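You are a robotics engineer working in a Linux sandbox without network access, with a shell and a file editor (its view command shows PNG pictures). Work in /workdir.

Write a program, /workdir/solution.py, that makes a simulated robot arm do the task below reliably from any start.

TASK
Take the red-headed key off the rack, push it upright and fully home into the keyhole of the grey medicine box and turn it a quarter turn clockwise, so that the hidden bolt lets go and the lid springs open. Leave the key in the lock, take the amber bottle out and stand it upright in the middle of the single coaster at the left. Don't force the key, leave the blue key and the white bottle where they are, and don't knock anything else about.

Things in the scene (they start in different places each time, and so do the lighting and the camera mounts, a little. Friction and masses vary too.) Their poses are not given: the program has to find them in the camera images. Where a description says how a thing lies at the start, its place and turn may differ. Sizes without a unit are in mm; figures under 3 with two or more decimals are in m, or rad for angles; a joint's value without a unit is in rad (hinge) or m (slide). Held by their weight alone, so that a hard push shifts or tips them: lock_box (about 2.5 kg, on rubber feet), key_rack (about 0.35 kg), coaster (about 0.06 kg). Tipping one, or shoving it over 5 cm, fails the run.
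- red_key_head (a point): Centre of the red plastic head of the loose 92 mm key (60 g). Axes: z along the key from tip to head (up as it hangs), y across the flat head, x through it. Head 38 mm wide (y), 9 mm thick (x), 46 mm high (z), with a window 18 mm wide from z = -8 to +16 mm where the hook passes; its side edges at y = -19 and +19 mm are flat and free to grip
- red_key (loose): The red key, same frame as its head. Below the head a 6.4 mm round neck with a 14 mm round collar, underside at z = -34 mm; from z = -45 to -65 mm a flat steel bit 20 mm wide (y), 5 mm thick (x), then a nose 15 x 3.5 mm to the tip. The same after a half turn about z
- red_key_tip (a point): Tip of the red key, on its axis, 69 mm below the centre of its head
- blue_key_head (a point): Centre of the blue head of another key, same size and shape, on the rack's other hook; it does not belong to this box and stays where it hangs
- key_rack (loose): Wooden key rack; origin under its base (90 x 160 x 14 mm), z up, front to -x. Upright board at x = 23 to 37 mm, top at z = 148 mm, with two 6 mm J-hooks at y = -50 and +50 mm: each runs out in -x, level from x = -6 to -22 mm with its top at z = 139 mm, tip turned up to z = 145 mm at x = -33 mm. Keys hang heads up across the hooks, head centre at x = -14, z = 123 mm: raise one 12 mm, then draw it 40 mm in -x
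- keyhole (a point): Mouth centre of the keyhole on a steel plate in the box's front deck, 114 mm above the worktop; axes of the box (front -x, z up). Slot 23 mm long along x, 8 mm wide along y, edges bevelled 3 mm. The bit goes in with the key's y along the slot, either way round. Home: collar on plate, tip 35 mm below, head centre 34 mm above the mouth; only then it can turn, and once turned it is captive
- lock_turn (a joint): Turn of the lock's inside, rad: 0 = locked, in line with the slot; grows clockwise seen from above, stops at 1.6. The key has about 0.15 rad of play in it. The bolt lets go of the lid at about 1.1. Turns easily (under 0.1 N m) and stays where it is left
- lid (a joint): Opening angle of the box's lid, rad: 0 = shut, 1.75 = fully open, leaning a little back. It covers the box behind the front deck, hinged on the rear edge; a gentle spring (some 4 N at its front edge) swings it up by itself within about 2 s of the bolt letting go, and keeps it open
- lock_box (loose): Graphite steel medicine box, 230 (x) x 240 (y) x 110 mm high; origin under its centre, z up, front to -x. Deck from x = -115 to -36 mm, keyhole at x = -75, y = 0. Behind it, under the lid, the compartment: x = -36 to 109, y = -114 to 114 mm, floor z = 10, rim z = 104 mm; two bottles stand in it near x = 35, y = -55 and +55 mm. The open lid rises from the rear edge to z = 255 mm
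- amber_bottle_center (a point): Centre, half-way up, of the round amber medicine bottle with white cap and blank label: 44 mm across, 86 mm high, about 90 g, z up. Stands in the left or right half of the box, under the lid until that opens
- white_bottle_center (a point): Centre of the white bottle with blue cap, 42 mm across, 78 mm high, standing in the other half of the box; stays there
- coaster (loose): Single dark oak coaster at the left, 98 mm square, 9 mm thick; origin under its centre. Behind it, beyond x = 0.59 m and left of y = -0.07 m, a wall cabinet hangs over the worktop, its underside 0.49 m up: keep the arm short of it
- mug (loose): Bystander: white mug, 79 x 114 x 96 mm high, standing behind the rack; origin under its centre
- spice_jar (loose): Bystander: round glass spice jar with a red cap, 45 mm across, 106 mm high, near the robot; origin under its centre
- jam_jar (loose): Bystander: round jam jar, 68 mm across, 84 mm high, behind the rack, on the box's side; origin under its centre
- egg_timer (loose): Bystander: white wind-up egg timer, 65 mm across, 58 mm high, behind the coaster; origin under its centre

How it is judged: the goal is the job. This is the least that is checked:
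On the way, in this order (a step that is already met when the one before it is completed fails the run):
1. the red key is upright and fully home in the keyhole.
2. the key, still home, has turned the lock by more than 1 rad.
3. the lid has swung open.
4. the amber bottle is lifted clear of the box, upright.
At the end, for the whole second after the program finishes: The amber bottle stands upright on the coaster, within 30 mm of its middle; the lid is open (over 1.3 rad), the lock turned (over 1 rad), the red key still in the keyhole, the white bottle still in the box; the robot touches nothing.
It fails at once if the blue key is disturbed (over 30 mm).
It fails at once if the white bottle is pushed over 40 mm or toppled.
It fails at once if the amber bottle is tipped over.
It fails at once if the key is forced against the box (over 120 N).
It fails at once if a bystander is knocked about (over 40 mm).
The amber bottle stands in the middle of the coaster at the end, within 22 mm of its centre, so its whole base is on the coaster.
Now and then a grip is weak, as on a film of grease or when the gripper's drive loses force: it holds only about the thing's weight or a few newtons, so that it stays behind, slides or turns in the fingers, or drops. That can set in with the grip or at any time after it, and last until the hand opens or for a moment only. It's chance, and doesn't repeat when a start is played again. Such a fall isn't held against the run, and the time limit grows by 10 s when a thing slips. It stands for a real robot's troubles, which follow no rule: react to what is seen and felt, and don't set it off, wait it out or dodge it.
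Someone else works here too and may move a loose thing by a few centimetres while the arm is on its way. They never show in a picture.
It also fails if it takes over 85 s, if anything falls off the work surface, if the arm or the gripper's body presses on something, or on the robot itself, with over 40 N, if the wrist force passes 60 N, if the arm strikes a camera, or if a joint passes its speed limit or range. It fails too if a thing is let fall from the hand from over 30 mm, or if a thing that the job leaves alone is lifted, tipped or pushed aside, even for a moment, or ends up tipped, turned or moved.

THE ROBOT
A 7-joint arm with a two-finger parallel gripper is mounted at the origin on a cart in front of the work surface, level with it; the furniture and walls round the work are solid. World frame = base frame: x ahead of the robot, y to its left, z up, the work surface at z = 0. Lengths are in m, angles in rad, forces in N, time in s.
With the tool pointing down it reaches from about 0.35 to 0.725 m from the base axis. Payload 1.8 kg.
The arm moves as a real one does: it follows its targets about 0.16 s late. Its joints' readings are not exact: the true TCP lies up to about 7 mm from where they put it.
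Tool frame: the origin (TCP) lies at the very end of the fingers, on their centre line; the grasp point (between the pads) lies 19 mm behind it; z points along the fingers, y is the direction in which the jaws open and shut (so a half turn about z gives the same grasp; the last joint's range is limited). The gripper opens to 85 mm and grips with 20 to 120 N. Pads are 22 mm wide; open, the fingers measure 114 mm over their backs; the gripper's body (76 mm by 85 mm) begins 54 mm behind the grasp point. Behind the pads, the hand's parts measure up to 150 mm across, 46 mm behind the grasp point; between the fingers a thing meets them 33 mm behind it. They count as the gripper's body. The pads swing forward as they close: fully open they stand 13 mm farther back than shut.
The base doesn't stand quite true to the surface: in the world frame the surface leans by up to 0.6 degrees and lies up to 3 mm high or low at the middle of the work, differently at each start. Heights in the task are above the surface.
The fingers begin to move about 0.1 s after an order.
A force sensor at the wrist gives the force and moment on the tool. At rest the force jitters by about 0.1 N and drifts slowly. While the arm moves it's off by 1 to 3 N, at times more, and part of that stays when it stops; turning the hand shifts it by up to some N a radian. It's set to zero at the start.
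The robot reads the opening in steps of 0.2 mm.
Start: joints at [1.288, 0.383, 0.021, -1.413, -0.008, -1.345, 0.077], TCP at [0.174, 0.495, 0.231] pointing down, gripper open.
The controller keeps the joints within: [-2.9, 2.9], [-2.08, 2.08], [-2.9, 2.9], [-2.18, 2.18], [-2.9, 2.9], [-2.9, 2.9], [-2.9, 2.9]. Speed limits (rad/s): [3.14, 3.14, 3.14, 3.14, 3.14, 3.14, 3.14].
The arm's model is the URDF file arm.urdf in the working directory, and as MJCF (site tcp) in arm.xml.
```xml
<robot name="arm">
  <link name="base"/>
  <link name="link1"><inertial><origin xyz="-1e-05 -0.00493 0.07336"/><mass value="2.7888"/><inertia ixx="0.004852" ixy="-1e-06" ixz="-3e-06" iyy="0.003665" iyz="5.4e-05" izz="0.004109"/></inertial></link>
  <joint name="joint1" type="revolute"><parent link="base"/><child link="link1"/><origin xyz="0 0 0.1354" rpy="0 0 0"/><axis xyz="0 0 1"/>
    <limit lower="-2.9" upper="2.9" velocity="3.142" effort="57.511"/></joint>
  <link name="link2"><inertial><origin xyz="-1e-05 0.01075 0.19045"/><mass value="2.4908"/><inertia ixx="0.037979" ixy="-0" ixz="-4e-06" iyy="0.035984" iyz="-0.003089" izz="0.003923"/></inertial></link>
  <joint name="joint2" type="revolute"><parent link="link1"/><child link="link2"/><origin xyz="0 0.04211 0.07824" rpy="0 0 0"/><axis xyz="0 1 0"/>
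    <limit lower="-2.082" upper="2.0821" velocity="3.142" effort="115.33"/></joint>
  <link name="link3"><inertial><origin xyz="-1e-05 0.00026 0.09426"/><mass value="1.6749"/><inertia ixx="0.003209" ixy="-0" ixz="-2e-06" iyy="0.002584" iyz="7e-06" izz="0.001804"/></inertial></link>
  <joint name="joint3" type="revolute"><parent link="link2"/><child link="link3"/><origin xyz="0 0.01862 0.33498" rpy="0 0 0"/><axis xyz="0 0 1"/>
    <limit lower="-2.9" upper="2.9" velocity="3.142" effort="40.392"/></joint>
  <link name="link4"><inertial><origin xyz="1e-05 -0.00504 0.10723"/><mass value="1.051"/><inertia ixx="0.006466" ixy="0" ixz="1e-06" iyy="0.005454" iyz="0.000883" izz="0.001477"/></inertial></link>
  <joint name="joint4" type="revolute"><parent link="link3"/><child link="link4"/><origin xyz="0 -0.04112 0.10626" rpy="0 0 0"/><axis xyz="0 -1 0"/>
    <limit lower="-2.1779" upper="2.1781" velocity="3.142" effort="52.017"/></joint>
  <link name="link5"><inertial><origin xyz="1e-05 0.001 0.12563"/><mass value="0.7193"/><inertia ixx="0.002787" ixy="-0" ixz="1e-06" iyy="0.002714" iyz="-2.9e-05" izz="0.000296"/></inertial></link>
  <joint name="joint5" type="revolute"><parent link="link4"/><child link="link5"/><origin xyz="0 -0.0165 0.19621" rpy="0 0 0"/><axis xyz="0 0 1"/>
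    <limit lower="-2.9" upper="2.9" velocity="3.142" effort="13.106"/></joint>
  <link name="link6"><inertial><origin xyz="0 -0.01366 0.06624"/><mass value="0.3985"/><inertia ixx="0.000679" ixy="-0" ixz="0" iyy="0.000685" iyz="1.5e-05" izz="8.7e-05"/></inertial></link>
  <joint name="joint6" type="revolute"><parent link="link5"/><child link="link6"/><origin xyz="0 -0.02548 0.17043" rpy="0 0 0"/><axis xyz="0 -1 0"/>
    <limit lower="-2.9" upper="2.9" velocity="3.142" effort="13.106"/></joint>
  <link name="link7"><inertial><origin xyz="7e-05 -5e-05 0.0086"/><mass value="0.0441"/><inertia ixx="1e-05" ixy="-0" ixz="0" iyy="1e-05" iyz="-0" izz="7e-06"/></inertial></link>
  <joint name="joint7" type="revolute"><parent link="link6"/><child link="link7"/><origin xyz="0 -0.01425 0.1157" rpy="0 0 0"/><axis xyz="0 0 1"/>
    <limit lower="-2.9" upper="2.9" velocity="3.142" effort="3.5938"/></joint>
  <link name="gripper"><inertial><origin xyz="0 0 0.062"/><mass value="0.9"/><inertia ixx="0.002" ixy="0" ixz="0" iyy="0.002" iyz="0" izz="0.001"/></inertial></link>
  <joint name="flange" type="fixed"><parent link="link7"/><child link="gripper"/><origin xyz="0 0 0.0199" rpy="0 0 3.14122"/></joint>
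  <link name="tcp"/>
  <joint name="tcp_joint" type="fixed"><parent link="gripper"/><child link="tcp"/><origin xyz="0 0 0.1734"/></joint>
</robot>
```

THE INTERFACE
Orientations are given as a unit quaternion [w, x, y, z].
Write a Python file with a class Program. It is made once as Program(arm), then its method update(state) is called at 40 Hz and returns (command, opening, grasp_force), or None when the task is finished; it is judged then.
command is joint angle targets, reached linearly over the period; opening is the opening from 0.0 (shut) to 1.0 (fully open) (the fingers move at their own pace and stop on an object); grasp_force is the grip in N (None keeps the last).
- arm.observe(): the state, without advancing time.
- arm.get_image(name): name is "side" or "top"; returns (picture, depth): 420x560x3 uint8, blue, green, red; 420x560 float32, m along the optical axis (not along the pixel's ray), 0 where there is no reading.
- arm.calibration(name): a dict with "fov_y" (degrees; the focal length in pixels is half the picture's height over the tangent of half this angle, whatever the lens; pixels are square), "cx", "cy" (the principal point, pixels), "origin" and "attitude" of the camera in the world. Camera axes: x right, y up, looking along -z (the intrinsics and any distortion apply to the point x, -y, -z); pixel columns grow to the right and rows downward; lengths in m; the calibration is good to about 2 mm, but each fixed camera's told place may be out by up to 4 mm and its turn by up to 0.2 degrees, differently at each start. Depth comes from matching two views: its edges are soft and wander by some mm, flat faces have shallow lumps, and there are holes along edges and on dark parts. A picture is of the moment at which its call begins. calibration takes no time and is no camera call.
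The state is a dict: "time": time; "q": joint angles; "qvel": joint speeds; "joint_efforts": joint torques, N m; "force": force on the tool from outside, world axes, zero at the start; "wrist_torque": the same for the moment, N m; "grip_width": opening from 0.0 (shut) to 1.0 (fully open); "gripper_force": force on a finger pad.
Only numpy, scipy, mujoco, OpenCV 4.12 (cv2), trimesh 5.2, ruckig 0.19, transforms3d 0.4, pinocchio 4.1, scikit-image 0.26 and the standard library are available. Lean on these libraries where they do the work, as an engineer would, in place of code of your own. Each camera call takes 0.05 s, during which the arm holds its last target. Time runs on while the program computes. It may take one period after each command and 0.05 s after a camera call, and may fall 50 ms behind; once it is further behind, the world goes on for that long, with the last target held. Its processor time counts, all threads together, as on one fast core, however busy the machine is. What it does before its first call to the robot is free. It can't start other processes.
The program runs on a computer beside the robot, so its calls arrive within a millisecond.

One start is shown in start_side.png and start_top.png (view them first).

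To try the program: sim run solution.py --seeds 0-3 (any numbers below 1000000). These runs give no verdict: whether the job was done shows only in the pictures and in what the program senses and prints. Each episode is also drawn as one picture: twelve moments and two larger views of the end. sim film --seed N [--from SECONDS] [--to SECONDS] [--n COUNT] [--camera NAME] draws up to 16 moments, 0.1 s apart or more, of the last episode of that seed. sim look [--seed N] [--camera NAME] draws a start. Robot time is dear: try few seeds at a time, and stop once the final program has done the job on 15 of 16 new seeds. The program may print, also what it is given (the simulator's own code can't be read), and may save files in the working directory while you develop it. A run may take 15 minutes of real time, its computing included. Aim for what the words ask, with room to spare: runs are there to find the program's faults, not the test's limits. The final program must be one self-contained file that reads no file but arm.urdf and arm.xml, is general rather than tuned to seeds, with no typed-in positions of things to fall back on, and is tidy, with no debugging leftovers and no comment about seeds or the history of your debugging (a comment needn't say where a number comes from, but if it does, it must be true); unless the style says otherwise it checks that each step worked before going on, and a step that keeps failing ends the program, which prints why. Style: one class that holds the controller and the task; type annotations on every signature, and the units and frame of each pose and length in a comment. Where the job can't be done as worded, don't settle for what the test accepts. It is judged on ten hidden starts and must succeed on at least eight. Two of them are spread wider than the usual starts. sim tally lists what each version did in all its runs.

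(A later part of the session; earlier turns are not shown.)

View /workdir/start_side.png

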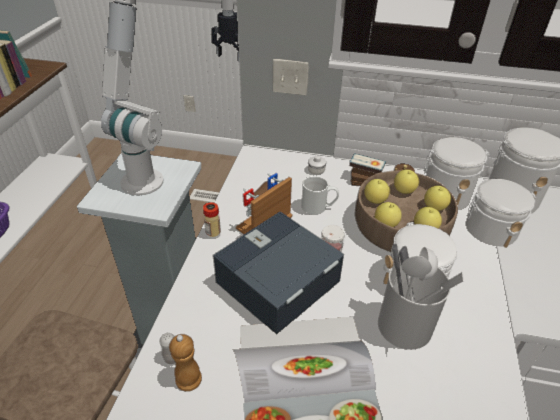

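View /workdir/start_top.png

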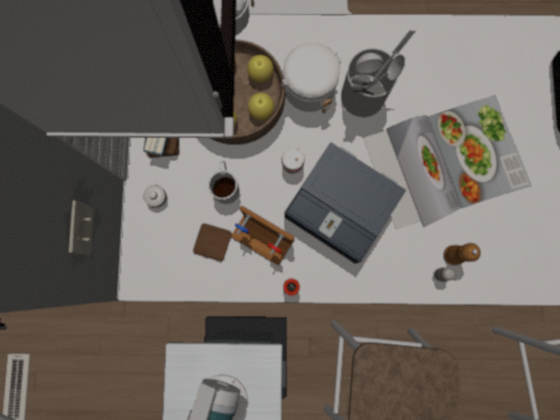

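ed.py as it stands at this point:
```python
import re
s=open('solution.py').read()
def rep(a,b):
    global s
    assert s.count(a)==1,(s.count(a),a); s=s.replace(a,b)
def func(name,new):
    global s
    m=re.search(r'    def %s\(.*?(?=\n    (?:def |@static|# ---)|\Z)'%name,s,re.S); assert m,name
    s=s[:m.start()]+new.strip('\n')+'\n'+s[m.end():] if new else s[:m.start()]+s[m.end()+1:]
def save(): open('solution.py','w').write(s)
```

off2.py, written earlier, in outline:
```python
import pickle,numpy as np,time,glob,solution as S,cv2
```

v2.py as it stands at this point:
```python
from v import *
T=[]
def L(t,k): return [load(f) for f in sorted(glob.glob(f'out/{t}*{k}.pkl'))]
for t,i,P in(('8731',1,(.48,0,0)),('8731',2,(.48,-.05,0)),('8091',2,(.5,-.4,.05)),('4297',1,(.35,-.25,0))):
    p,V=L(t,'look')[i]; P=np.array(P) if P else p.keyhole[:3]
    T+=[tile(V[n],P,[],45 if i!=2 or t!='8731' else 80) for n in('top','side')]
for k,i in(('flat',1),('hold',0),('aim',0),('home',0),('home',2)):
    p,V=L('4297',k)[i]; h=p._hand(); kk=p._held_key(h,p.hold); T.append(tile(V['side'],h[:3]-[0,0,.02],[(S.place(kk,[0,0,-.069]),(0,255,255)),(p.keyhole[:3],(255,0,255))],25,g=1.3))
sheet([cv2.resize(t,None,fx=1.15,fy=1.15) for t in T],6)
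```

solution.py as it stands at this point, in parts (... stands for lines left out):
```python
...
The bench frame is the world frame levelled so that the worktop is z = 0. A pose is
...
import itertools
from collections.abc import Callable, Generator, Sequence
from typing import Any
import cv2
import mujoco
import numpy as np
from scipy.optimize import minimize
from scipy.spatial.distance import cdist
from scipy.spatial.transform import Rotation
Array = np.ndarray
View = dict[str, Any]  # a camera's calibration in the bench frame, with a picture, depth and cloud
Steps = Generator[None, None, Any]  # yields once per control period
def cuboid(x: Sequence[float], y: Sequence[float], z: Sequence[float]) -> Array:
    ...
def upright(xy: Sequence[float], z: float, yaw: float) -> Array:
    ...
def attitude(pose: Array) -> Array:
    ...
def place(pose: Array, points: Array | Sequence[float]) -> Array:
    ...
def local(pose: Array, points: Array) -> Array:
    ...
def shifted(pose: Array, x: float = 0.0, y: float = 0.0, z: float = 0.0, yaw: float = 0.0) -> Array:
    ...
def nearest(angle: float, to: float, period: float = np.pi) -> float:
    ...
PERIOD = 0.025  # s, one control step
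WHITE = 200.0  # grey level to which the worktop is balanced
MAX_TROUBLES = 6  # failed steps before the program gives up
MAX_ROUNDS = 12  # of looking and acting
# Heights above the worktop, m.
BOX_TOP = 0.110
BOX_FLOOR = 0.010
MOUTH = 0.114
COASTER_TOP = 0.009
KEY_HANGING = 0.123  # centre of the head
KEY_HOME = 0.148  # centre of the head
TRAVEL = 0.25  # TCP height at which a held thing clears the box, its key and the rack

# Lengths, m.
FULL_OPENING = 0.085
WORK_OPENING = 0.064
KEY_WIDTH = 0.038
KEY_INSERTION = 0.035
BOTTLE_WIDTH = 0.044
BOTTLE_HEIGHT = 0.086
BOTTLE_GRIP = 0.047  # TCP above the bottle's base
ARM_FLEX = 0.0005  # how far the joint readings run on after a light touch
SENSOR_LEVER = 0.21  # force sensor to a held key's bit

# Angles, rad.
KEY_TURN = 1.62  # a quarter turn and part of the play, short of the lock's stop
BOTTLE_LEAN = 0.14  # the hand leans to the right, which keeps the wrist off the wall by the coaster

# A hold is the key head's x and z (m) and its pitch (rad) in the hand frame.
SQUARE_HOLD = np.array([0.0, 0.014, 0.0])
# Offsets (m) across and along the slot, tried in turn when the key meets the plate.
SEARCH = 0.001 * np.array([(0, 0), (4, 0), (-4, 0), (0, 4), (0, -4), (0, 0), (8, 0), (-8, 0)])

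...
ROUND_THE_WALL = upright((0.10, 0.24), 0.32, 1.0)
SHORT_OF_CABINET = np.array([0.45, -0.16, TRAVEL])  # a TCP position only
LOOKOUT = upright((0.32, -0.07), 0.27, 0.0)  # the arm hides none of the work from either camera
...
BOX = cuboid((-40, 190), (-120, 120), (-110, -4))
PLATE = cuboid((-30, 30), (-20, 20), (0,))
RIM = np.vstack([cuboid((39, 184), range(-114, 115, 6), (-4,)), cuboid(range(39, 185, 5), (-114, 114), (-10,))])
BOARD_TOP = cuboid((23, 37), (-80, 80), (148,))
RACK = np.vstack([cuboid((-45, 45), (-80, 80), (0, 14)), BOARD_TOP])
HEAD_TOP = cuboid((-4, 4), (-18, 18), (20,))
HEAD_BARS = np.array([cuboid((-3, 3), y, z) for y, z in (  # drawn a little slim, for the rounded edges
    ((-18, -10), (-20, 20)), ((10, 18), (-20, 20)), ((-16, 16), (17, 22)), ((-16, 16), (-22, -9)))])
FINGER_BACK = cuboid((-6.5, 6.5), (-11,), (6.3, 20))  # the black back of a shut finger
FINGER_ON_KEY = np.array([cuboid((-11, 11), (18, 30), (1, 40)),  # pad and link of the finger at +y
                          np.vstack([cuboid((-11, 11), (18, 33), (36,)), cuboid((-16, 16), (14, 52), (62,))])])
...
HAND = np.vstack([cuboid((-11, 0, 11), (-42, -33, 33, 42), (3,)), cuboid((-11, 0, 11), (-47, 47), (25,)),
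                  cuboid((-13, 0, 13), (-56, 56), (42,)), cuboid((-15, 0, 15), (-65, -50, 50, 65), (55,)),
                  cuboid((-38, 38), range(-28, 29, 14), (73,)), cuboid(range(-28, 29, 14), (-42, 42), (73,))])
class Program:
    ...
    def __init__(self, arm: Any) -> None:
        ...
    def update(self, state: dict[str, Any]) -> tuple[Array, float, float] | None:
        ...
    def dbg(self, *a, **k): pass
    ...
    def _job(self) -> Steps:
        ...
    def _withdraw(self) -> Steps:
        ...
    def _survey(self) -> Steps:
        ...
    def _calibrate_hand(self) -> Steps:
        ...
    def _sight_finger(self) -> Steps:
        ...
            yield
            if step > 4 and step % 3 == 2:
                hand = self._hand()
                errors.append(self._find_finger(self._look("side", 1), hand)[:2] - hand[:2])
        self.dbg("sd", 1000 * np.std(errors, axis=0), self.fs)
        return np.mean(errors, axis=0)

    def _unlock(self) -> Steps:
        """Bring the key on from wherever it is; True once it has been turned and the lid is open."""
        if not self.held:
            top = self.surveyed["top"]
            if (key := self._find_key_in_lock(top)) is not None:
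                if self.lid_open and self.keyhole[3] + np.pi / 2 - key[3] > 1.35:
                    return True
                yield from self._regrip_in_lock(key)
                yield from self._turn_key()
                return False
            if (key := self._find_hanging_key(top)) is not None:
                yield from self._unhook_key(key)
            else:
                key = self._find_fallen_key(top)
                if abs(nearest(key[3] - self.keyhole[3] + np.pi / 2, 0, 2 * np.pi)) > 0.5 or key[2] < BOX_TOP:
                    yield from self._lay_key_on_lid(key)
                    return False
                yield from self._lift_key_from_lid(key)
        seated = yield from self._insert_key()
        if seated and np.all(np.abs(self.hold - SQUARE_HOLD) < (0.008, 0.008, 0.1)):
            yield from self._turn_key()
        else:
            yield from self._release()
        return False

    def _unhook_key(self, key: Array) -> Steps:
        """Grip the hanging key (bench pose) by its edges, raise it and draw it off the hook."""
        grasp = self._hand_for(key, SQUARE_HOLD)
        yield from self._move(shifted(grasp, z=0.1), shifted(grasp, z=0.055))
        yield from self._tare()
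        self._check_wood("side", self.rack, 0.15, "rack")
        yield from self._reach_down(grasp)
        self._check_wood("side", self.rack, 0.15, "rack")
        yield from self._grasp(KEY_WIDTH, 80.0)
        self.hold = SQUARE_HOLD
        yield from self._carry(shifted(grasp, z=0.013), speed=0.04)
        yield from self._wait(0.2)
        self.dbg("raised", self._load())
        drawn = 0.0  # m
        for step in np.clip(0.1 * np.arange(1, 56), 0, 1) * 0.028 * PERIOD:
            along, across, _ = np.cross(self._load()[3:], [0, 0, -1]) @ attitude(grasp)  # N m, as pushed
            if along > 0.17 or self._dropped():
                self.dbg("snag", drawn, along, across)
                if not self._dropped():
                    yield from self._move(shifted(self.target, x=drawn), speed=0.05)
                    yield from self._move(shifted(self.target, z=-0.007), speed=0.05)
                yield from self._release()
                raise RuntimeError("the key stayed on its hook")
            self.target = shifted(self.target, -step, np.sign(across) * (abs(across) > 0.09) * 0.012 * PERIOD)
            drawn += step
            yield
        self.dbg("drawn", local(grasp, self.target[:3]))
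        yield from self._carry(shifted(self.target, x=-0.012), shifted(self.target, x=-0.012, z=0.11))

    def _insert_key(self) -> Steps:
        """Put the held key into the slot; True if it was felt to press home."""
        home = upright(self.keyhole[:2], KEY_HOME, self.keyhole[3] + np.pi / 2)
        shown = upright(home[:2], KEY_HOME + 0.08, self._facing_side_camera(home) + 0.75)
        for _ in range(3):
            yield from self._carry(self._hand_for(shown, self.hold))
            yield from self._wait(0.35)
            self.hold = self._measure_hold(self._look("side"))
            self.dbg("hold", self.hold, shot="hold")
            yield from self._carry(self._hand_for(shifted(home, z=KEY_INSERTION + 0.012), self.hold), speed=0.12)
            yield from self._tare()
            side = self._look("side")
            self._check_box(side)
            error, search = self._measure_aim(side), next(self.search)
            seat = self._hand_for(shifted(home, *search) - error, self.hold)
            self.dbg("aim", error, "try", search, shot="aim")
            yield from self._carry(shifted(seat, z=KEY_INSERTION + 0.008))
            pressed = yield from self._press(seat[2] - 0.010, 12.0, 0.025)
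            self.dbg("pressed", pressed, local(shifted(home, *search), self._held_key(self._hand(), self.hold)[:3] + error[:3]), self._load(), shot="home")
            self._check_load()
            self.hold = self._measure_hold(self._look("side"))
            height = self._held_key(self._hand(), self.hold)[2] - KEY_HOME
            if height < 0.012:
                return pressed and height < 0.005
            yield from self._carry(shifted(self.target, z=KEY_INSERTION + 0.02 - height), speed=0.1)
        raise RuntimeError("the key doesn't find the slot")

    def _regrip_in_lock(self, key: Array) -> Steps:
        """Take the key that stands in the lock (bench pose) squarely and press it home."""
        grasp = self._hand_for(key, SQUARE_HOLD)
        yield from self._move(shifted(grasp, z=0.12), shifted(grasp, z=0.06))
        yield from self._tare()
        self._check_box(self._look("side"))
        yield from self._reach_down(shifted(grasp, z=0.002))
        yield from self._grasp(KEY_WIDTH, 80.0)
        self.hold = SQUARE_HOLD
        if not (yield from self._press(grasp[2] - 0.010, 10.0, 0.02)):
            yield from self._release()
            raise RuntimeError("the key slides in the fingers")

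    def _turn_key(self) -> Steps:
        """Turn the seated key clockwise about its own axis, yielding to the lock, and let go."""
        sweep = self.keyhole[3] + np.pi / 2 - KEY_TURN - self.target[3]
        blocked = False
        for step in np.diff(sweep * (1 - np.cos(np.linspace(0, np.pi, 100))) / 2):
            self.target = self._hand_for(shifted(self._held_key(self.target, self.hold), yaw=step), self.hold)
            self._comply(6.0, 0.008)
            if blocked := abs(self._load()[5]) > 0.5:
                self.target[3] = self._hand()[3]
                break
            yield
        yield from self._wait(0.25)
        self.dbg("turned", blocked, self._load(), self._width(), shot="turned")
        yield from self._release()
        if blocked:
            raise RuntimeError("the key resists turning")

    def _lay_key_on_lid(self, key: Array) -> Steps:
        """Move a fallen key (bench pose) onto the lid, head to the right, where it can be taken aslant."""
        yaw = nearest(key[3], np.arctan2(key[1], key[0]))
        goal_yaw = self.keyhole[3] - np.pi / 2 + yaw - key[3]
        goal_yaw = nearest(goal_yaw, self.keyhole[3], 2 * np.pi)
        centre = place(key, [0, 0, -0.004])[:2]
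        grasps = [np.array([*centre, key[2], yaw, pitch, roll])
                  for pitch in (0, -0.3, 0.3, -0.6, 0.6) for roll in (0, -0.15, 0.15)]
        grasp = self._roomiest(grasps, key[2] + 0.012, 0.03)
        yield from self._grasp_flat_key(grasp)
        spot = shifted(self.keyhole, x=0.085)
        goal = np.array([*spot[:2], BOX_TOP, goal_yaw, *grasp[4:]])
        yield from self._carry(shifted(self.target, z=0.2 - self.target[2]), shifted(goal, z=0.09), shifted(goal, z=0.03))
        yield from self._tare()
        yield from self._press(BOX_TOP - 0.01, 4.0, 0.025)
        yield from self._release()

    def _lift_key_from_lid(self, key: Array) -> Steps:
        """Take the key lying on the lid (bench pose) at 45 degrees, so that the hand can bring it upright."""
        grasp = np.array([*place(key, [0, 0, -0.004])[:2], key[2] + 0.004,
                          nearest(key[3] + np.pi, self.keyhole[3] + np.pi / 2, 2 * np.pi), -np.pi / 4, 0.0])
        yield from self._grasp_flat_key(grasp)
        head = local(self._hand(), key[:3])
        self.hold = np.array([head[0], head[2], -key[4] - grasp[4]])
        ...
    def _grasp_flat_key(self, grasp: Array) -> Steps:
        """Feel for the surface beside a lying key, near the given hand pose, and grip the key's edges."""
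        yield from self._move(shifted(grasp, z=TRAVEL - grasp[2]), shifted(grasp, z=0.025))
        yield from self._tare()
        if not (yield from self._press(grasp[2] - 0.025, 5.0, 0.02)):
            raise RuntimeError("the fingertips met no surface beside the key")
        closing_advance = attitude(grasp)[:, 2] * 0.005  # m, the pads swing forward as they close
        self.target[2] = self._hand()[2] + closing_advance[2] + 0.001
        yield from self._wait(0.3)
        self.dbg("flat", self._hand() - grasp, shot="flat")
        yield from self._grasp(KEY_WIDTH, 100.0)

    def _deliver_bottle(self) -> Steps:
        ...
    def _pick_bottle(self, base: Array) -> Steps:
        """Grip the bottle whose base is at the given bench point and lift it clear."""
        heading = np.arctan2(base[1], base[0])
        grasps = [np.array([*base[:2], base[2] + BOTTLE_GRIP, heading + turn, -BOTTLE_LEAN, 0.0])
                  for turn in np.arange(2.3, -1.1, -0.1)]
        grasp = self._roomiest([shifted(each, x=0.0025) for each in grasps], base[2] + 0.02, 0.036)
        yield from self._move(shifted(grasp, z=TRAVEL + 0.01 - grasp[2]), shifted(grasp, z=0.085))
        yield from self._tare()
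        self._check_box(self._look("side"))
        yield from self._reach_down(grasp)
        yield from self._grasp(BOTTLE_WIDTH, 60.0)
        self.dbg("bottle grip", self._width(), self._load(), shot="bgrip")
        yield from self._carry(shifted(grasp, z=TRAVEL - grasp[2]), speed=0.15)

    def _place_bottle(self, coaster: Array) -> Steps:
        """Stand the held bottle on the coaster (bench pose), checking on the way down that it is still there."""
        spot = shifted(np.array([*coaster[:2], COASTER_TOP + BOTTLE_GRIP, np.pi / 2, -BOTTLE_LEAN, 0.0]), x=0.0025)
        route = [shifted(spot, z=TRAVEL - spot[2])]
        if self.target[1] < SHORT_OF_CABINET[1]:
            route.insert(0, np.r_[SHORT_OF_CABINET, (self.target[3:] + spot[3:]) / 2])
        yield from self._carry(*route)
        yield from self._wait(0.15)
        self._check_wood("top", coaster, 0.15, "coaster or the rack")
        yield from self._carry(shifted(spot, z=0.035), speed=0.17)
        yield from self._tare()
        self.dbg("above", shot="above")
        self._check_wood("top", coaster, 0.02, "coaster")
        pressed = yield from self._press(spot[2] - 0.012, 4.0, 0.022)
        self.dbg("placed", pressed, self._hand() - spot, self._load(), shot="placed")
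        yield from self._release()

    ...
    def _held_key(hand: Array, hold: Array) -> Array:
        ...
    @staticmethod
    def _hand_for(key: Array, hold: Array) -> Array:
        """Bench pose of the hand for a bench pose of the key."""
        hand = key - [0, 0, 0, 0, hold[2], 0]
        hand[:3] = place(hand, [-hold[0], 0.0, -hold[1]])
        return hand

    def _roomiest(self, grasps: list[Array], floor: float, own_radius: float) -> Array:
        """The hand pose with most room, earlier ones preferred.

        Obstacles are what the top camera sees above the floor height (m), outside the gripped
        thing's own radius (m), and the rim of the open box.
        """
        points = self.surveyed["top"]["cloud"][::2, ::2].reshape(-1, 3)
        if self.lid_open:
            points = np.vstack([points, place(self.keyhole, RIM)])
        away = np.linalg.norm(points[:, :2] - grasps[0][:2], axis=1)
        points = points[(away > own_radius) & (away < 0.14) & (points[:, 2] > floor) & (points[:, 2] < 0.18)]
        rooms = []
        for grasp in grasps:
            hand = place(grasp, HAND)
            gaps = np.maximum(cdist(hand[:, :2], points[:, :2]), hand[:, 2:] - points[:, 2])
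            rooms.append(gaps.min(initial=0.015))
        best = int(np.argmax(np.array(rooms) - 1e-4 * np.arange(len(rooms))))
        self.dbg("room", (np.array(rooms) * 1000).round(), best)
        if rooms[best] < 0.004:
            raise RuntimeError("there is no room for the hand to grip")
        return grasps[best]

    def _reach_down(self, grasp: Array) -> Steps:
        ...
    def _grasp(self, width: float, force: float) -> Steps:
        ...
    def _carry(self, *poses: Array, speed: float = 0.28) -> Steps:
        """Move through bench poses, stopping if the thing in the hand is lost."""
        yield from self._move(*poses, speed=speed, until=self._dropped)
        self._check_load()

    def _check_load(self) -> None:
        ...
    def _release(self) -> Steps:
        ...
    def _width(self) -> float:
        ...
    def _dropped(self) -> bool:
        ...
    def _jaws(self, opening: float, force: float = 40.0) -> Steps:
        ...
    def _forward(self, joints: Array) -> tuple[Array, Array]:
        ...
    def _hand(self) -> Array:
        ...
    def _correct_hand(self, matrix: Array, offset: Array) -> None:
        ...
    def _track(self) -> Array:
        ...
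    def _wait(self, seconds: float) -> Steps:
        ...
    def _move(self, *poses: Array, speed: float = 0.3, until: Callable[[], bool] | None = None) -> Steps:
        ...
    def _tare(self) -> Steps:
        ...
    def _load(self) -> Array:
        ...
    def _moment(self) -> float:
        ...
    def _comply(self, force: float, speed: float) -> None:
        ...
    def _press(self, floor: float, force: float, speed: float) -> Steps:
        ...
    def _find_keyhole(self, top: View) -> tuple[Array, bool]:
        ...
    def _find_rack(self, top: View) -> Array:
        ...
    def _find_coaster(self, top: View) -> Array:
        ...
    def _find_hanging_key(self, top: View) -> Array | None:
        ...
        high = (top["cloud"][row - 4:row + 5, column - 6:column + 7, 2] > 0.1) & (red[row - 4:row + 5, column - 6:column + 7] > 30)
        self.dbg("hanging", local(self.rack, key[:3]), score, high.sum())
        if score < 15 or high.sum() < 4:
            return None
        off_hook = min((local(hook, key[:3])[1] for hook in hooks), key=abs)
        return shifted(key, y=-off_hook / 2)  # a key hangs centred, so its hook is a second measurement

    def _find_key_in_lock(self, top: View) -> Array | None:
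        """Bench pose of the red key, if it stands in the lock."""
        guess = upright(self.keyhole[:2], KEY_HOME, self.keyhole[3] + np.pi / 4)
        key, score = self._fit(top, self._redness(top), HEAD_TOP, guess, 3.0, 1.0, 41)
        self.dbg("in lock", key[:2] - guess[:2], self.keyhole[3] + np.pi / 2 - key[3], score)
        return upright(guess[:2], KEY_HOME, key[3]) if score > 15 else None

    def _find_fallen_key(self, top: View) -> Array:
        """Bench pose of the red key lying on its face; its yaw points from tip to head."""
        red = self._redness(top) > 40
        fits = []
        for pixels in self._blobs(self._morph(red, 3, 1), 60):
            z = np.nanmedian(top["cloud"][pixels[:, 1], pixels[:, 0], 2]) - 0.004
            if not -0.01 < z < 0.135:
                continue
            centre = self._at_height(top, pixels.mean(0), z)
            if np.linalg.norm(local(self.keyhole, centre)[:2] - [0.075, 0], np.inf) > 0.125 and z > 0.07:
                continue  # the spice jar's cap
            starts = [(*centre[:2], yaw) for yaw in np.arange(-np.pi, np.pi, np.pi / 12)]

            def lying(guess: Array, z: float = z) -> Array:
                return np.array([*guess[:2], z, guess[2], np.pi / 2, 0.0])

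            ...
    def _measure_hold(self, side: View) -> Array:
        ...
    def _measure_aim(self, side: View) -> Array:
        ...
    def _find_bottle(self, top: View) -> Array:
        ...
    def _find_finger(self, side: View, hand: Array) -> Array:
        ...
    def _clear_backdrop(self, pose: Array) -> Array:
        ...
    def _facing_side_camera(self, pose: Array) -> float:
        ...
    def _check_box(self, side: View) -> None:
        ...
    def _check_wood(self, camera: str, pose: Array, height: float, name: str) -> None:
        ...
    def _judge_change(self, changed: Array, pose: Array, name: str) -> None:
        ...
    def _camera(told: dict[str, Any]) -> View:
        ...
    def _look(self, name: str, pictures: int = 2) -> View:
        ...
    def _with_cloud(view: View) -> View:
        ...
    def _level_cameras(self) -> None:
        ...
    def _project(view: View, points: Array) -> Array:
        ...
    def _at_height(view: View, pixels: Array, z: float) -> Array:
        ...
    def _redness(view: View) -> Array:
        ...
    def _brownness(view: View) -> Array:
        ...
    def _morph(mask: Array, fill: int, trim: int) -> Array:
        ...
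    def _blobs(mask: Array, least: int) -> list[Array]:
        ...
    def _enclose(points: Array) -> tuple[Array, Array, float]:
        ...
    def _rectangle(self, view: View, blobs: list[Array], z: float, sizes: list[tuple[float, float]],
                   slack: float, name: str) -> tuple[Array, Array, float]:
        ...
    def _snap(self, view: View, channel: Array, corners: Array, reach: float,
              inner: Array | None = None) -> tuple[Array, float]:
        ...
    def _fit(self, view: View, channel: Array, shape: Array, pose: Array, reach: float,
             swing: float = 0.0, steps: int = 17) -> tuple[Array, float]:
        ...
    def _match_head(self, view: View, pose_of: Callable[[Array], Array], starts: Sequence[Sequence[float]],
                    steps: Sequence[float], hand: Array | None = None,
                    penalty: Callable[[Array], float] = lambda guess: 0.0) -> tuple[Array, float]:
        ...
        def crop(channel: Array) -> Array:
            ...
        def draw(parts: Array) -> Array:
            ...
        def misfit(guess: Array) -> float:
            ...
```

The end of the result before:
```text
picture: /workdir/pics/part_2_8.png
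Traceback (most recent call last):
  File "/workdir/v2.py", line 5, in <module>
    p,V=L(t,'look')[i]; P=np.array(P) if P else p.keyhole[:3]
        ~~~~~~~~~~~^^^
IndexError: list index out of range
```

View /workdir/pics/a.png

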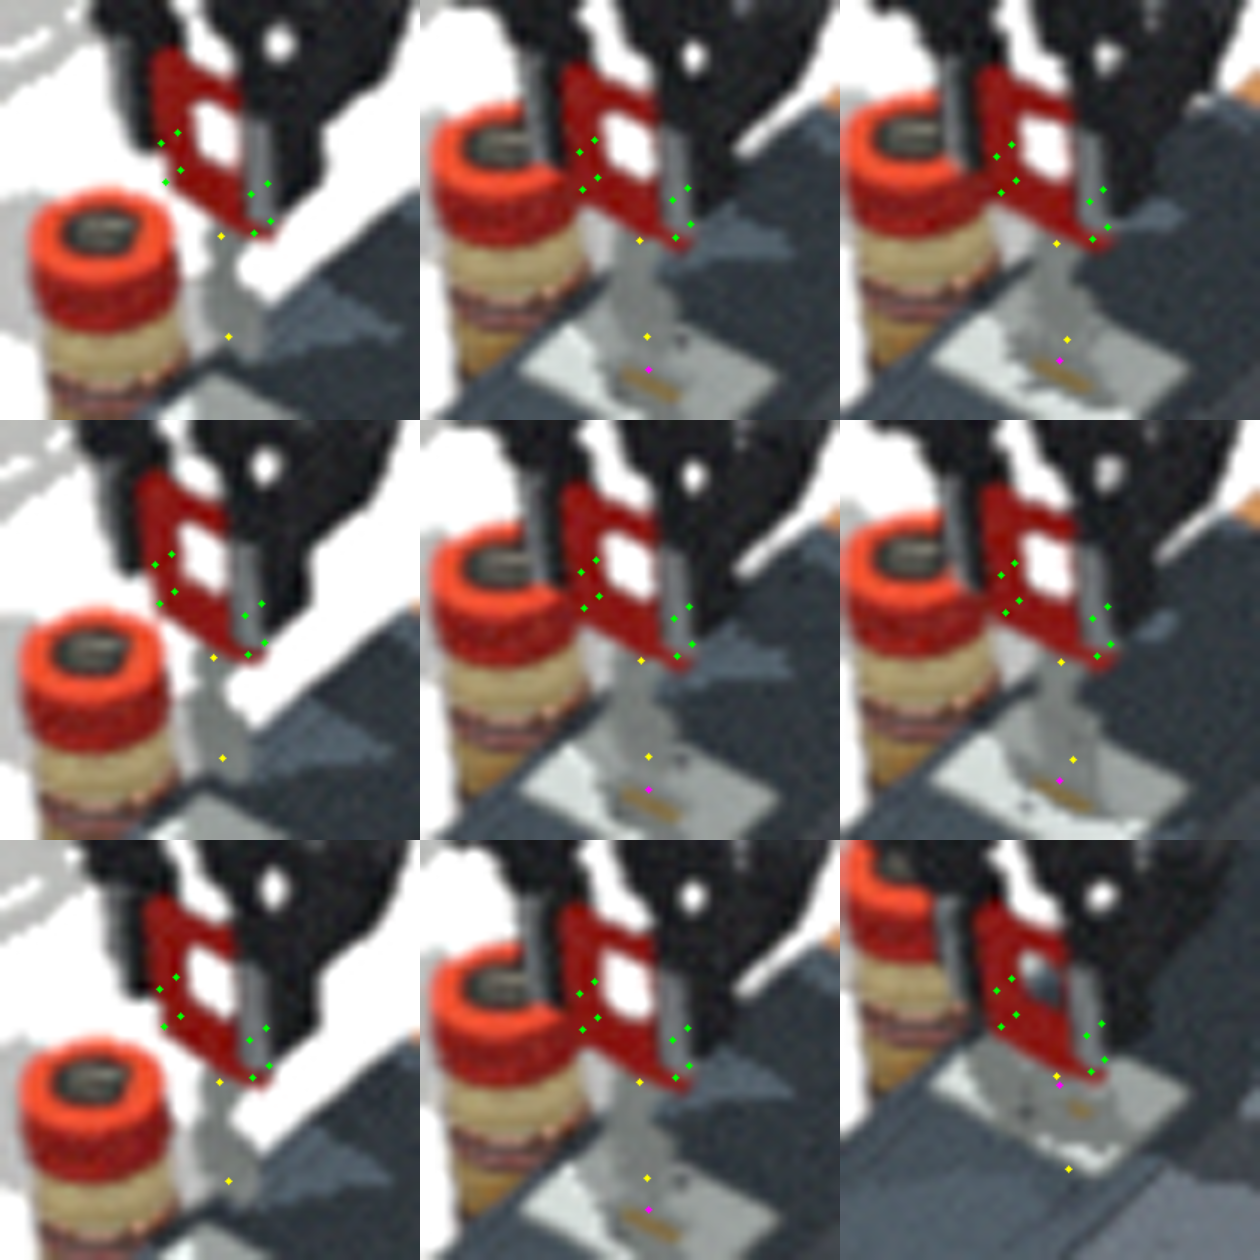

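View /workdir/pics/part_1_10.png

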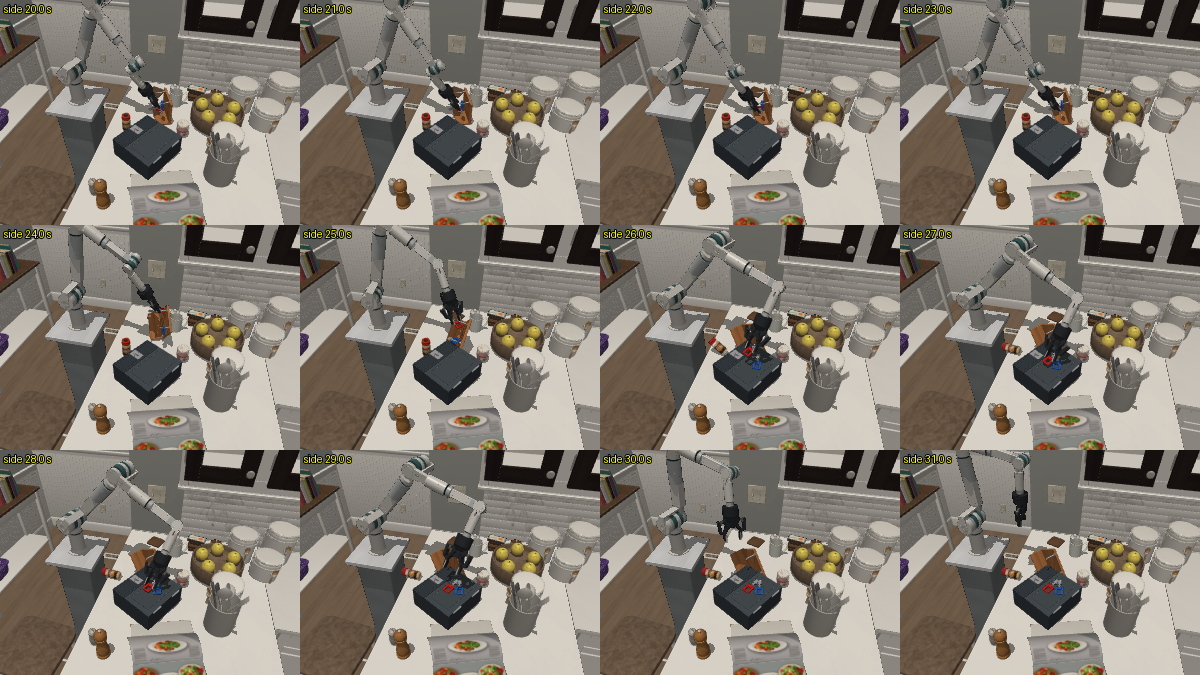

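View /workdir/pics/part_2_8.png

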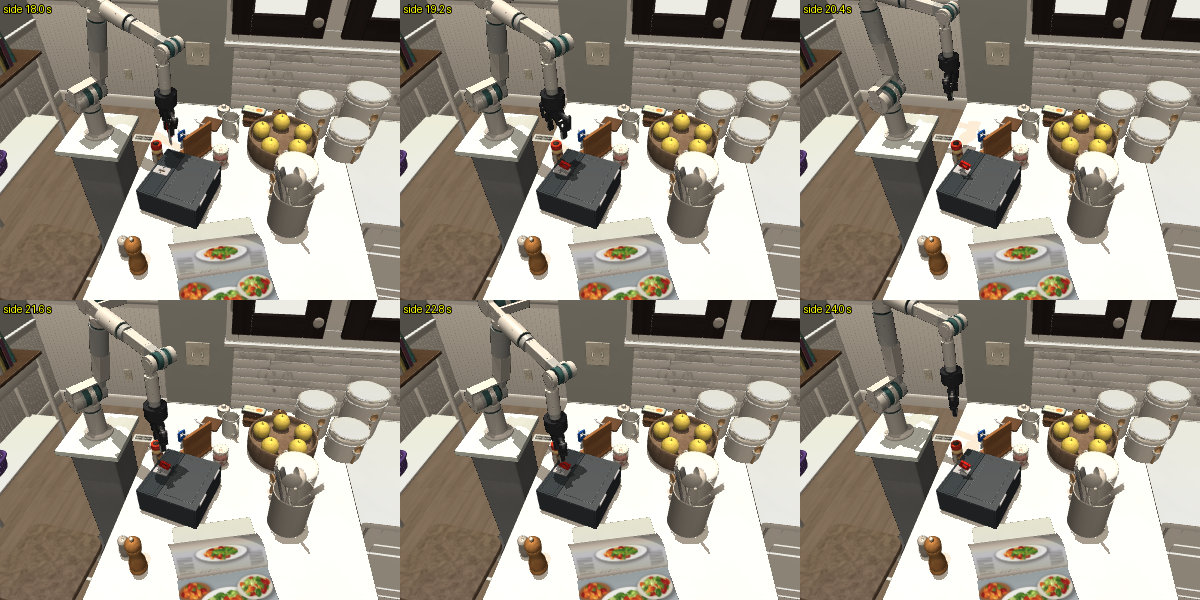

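```bash
cd /workdir; ls out | tr '\n' ' '; du -sh .; sim film --seed 16 --from 33.3 --to 36.3 --n 4 --camera top
```

View /workdir/pics/part_3_16.png

```text
4297_00_look.pkl 4297_01_cal.pkl 4297_02_cal.pkl 4297_03_trouble.pkl 4297_04_look.pkl 4297_05_flat.pkl 4297_06_look.pkl 4297_07_flat.pkl 4297_08_hold.pkl 4297_09_aim.pkl 4297_10_home.pkl 4297_11_hold.pkl 4297_12_aim.pkl 4297_13_home.pkl 4297_14_hold.pkl 4297_15_aim.pkl 4297_16_home.pkl 4297_17_look.pkl 4297_18_turned.pkl 4297_19_look.pkl 4297_20_bgrip.pkl 4297_21_above.pkl 4297_22_placed.pkl 4297_23_look.pkl 4297_log.npy 6216_00_look.pkl 6216_01_cal.pkl 6216_02_cal.pkl 6216_03_hold.pkl 6216_04_aim.pkl 6216_05_home.pkl 6216_06_turned.pkl 6216_07_look.pkl 6216_08_turned.pkl 6216_09_look.pkl 6216_10_bgrip.pkl 6216_11_above.pkl 6216_12_placed.pkl 6216_13_look.pkl 6216_log.npy 6376_00_look.pkl 6376_01_cal.pkl 6376_02_cal.pkl 6376_03_hold.pkl 6376_04_aim.pkl 6376_05_home.pkl 6376_06_look.pkl 6376_07_turned.pkl 6376_08_look.pkl 6376_09_bgrip.pkl 6376_10_trouble.pkl 6376_11_look.pkl 6376_12_above.pkl 6376_13_placed.pkl 6376_14_look.pkl 6376_log.npy 8091_00_look.pkl 8091_01_cal.pkl 8091_02_cal.pkl 8091_03_hold.pkl 8091_04_aim.pkl 8091_05_home.pkl 8091_06_turned.pkl 8091_07_look.pkl 8091_08_bgrip.pkl 8091_09_trouble.pkl 8091_10_look.pkl 8091_11_trouble.pkl 8091_12_look.pkl 8091_13_trouble.pkl 8091_14_look.pkl 8091_15_trouble.pkl 8091_16_look.pkl 8091_17_trouble.pkl 8091_18_look.pkl 8091_19_trouble.pkl 8091_log.npy 8731_00_look.pkl 8731_01_cal.pkl 8731_02_cal.pkl 8731_03_trouble.pkl 8731_04_look.pkl 8731_05_flat.pkl 8731_06_trouble.pkl 8731_07_trouble.pkl 8731_08_trouble.pkl 8731_09_trouble.pkl 8731_10_trouble.pkl 8731_log.npy 1.4G	.
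picture: /workdir/pics/part_3_16.png
```

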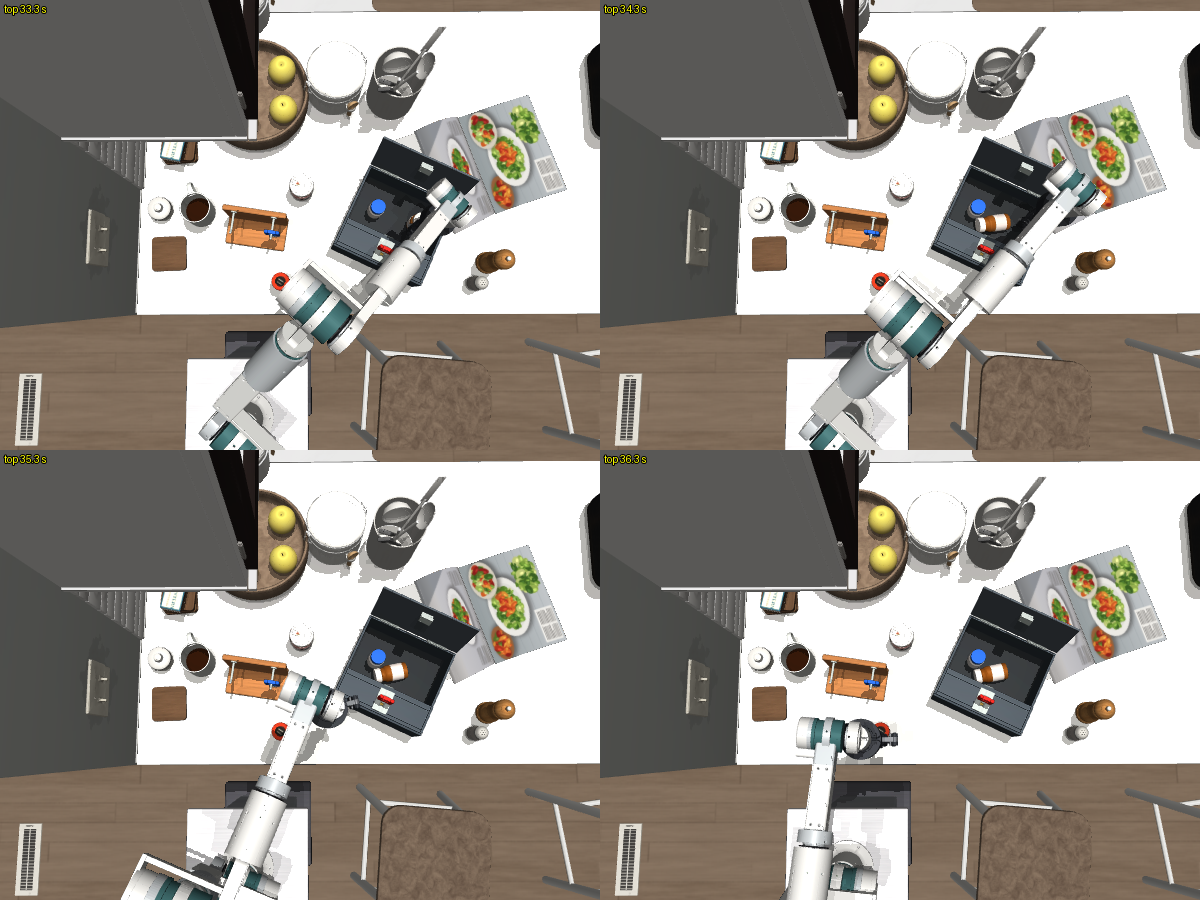

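```bash
cd /workdir; python3 - <<'E'
from ed import *
rep('TRAVEL = 0.25 ','TRAVEL = 0.26 ')
rep('shifted(grasp, z=TRAVEL + 0.01 - grasp[2])','shifted(grasp, z=TRAVEL - grasp[2])')
rep('shifted(spot, z=0.035), speed=0.17','shifted(spot, z=0.04), speed=0.17')
rep('spot[2] - 0.012, 4.0, 0.022','spot[2] - 0.012, 4.0, 0.024')
rep('BOTTLE_LEAN =','LYING_PITCH = np.pi / 2 + 0.045  # a fallen key rests on its collar and the end of its head\nBOTTLE_LEAN =')
rep('guess[2], np.pi / 2, 0.0])','guess[2], LYING_PITCH, 0.0])')
func('_find_key_in_lock','''
    def _find_key_in_lock(self, top: View) -> Array | None:
        """Bench pose of the red key if it stands in the keyhole, either home or perched on its nose."""
        red = self._redness(top)
        near = (np.abs(top["cloud"] - [*self.keyhole[:2], 0.18]) < [0.045, 0.045, 0.04]).all(2) & (red > 30)
        if near.sum() < 10:
            return None
        z = np.percentile(top["cloud"][near, 2], 85) - 0.022
        home = z < KEY_HOME + 0.012
        centre = self.keyhole if home else np.median(top["cloud"][near], axis=0)
        guess = upright(centre[:2], KEY_HOME if home else z, self.keyhole[3] + np.pi / 4)
        key, score = self._fit(top, red, HEAD_TOP, guess, 3.0, 1.0, 41)
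        self.dbg("in lock", near.sum(), z, key[:2] - guess[:2], self.keyhole[3] + np.pi / 2 - key[3], score)
        if score < 15:
            return None
        return upright(guess[:2] if home else 0.75 * key[:2] + 0.25 * self.keyhole[:2], key[2], key[3])
''')
func('_unlock','''
    def _unlock(self) -> Steps:
        """Bring the key on from wherever it is; True once it is seen turned and the lid open."""
        top = self.surveyed["top"]
        if self.held:
            pass
        elif (key := self._find_key_in_lock(top)) is not None:
            if self.lid_open and self.keyhole[3] + np.pi / 2 - key[3] > 1.35:
                return True
            yield from self._grip_standing_key(key, lambda: self._check_box(self._look("side")))
            if key[2] == KEY_HOME:
                yield from self._turn_key()
                return False
            yield from self._carry(shifted(self.target, z=0.045), speed=0.06)
        elif (key := self._find_hanging_key(top)) is not None:
            yield from self._unhook_key(key)
        else:
            key = self._find_fallen_key(top)
            head_to_the_right = np.cos(key[3] - self.keyhole[3] + np.pi / 2) > 0.85
            if key[2] < BOX_TOP - 0.01 or not head_to_the_right:
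                yield from self._lay_key_on_lid(key)
                return False
            yield from self._lift_key_from_lid(key)
        yield from self._insert_key()
        if np.all(np.abs(self.hold - SQUARE_HOLD) < (0.008, 0.008, 0.1)):
            yield from self._turn_key()
        else:
            yield from self._release()  # to be gripped squarely for the turn
        return False

    def _grip_standing_key(self, key: Array, check_place: Callable[[], None]) -> Steps:
        """Grip an upright key (bench pose) by its edges from above, checking that it is still there."""
        grasp = self._hand_for(key, SQUARE_HOLD)
        yield from self._move(shifted(grasp, z=max(0.1, TRAVEL - 0.04 - grasp[2])), shifted(grasp, z=0.055))
        yield from self._tare()
        check_place()
        yield from self._reach_down(grasp)
        check_place()
        yield from self._grasp(KEY_WIDTH, 80.0)
        self.hold = SQUARE_HOLD
''')
rep('''        grasp = self._hand_for(key, SQUARE_HOLD)
        yield from self._move(shifted(grasp, z=0.1), shifted(grasp, z=0.055))
        yield from self._tare()
        self._check_wood("side", self.rack, 0.15, "rack")
        yield from self._reach_down(grasp)
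        self._check_wood("side", self.rack, 0.15, "rack")
        yield from self._grasp(KEY_WIDTH, 80.0)
        self.hold = SQUARE_HOLD
        yield from self._carry(shifted(grasp, z=0.013), speed=0.04)''','''        yield from self._grip_standing_key(key, lambda: self._check_wood("side", self.rack, 0.15, "rack"))
        yield from self._carry(shifted(self.target, z=0.013), speed=0.04)''')
rep('@ attitude(grasp)  # N m','@ attitude(key)  # N m')
rep('local(grasp, self.target[:3]))','local(key, self.target[:3]))')
func('_regrip_in_lock','')
rep('"""Put the held key into the slot; True if it was felt to press home."""','"""Push the held key down into the slot, trying beside the spot if it meets the plate."""')
rep('''            pressed = yield from self._press(seat[2] - 0.010, 12.0, 0.025)
''','''            pressed = yield from self._press(seat[2] - 0.010, 12.0, 0.025)
''')
rep('''            if height < 0.012:
                return pressed and height < 0.005
''','''            if height < 0.006:
                return
''')
rep('''        """Turn the seated key clockwise about its own axis, yielding to the lock, and let go."""
''','''        """Keep the key pressed home and turn it clockwise about its own axis, yielding to the lock; let go."""
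        if self._load()[2] < 7 and not (yield from self._press(self.target[2] - 0.008, 10.0, 0.02)):
            yield from self._release()
            raise RuntimeError("the key slides in the fingers")
''')
rep('''            if blocked := abs(self._load()[5]) > 0.5:
''','''            self._check_load()
            if blocked := abs(self._load()[5]) > 0.5:
''')
func('_lay_key_on_lid','''
    def _lay_key_on_lid(self, key: Array) -> Steps:
        """Move a fallen key (bench pose) onto the lid, head to the right, where it can be taken aslant."""
        yaw = nearest(key[3], np.arctan2(key[1], key[0]))
        ends = local(self.rack, place(key, cuboid((0,), (-19, 19), (-69, 23))))
        under_hooks = np.any((np.abs(ends[:, 0]) < 0.045) & (np.abs(ends[:, 1]) < 0.09))
        out = shifted(self.rack, x=-under_hooks * (ends[:, 0].max() + 0.045), z=0.012) - self.rack
        grasps = [np.array([*place(key, [0, 0, -0.004])[:2], key[2], yaw, pitch, roll])
                  for pitch in (0, -0.3, 0.3, -0.6, 0.6) for roll in (0, -0.15, 0.15)]
        grasp = self._roomiest(grasps, key[2] + 0.012, 0.03, out)
        yield from self._grasp_flat_key(grasp)
        yield from self._carry(self.target + out, speed=0.08)
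        lid_yaw = nearest(self.keyhole[3] - np.pi / 2 + yaw - key[3], self.keyhole[3], 2 * np.pi)
        lid = np.array([*shifted(self.keyhole, x=0.085)[:2], BOX_TOP, lid_yaw, *grasp[4:]])
        yield from self._carry(shifted(self.target, z=0.22 - self.target[2]), shifted(lid, z=0.1), shifted(lid, z=0.022))
        yield from self._tare()
        yield from self._press(BOX_TOP - 0.01, 4.0, 0.025)
        yield from self._release()
''')
rep('floor: float, own_radius: float) -> Array:','floor: float, own_radius: float,\n                  retreat: Array | float = 0.0) -> Array:')
rep('"""The hand pose with most room, earlier ones preferred.','"""The bench pose of the hand with most room, also after a retreat (added to it); earlier ones are preferred.')
rep('hand = place(grasp, HAND)','hand = np.vstack([place(grasp, HAND), place(grasp + retreat, HAND)])')
rep('(away < 0.14)','(away < 0.16)')
rep('shifted(grasp, z=TRAVEL - grasp[2]), shifted(grasp, z=0.025))','shifted(grasp, z=TRAVEL - grasp[2]), shifted(grasp, z=0.018))')
save()
E
cat > v2.py <<'E'
from off2 import *
for f in sorted(glob.glob('out/*look.pkl')+glob.glob('out3/*look.pkl')):
    p,V=load(f); p.dbg=lambda *a:print(f,*a); p._find_key_in_lock(V['top'])
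E
python3 v2.py; rm -rf out0 out1 out2
```

```text
out/4297_17_look.pkl in lock 62 0.14380912 [-0.0002  0.001 ] 0.03539816339744828 74.02532958984375
out/4297_19_look.pkl in lock 67 0.14461815 [0.     0.0007] 1.5353981633974483 81.89102935791016
out/4297_23_look.pkl in lock 71 0.14387389 [0.0003 0.001 ] 1.5353981633974483 80.82904815673828
out/6216_07_look.pkl in lock 51 0.14173694 [-0.0074  0.0056] 0.5853981633974481 73.71488189697266
out/6216_09_look.pkl in lock 64 0.14317872 [-0.0005  0.002 ] 1.5853981633974483 63.738250732421875
out/6216_13_look.pkl in lock 68 0.14228754 [-0.0007  0.002 ] 1.5853981633974483 63.29698181152344
out/6376_06_look.pkl in lock 54 0.14314625 [ 0.0012 -0.0003] -0.014601836602551765 72.90022277832031
out/6376_08_look.pkl in lock 70 0.14611949 [ 0.0002 -0.0008] 1.5853981633974483 69.23686218261719
out/6376_11_look.pkl in lock 70 0.143961 [ 0.0002 -0.001 ] 1.5853981633974483 68.85003662109375
out/6376_14_look.pkl in lock 71 0.1451679 [ 0.0002 -0.0005] 1.5853981633974483 68.61165618896484
out/8091_07_look.pkl in lock 75 0.1438459 [-0.0013 -0.0005] 1.5353981633974483 78.79219818115234
out/8091_10_look.pkl in lock 63 0.1441347 [-0.001  -0.0002] 1.5353981633974483 78.9560775756836
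out/8091_12_look.pkl in lock 74 0.14476363 [-0.001  -0.0002] 1.5353981633974483 80.11285400390625
out/8091_14_look.pkl in lock 74 0.14578594 [-0.001  -0.0002] 1.5353981633974483 80.09381866455078
out/8091_16_look.pkl in lock 75 0.1468558 [-0.001  -0.0002] 1.5353981633974483 79.91687774658203
out/8091_18_look.pkl in lock 70 0.1454686 [-0.001  -0.0002] 1.5353981633974483 80.42779541015625
out3/3114_07_look.pkl in lock 78 0.14655802 [0.     0.0012] 1.5853981633974483 69.29034423828125
out3/3114_11_look.pkl in lock 75 0.14507262 [0.     0.0007] 1.5853981633974483 68.58529663085938
out3/5852_07_look.pkl in lock 62 0.14305368 [-0.0013  0.0015] 1.5853981633974483 69.33086395263672
out3/5852_11_look.pkl in lock 57 0.14226976 [-0.0015  0.0018] 1.5853981633974483 69.86814880371094
out3/5852_14_look.pkl in lock 63 0.14167945 [-0.0018  0.0015] 1.5853981633974483 69.33613586425781
out3/6376_07_look.pkl in lock 60 0.14437705 [-0.0012  0.0018] 1.5853981633974483 66.56878662109375
out3/6376_10_look.pkl in lock 68 0.14492752 [-0.0015  0.0015] 1.5853981633974483 66.64532470703125
out3/6376_12_look.pkl in lock 66 0.14406954 [-0.0012  0.0015] 1.5853981633974483 65.10308837890625
out3/6376_14_look.pkl in lock 62 0.1440399 [-0.0012  0.0015] 1.5853981633974483 65.7344741821289
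out3/6376_16_look.pkl in lock 66 0.14232095 [-0.0012  0.0015] 1.5853981633974485 66.36752319335938
out3/6376_18_look.pkl in lock 57 0.14287563 [-0.0012  0.0015] 1.5853981633974483 66.57861328125
out3/8731_07_look.pkl in lock 59 0.14284204 [-0.0002  0.0015] 1.5853981633974485 61.54291915893555
out3/8731_10_look.pkl in lock 59 0.14160027 [-0.0002  0.0018] 1.5853981633974485 63.76093673706055
out3/8731_12_look.pkl in lock 62 0.14280438 [-0.0002  0.0018] 1.585398163397448 62.54764938354492
out3/8731_14_look.pkl in lock 60 0.14173906 [-0.0005  0.0016] 1.5853981633974485 61.86249923706055
out3/8731_16_look.pkl in lock 66 0.14331175 [-0.0005  0.0016] 1.5853981633974485 62.92943572998047
out3/8731_18_look.pkl in lock 53 0.14158039 [-0.0002  0.0015] 1.5853981633974485 62.570980072021484
out3/9825_07_look.pkl in lock 59 0.14195138 [-0.0011  0.0023] 1.5853981633974483 73.55802154541016
out3/9825_10_look.pkl in lock 51 0.14201339 [-0.0013  0.0023] 1.5853981633974483 73.54737091064453
out3/9825_13_look.pkl in lock 61 0.1427929 [-0.0011  0.0023] 1.5853981633974483 73.98660278320312
```

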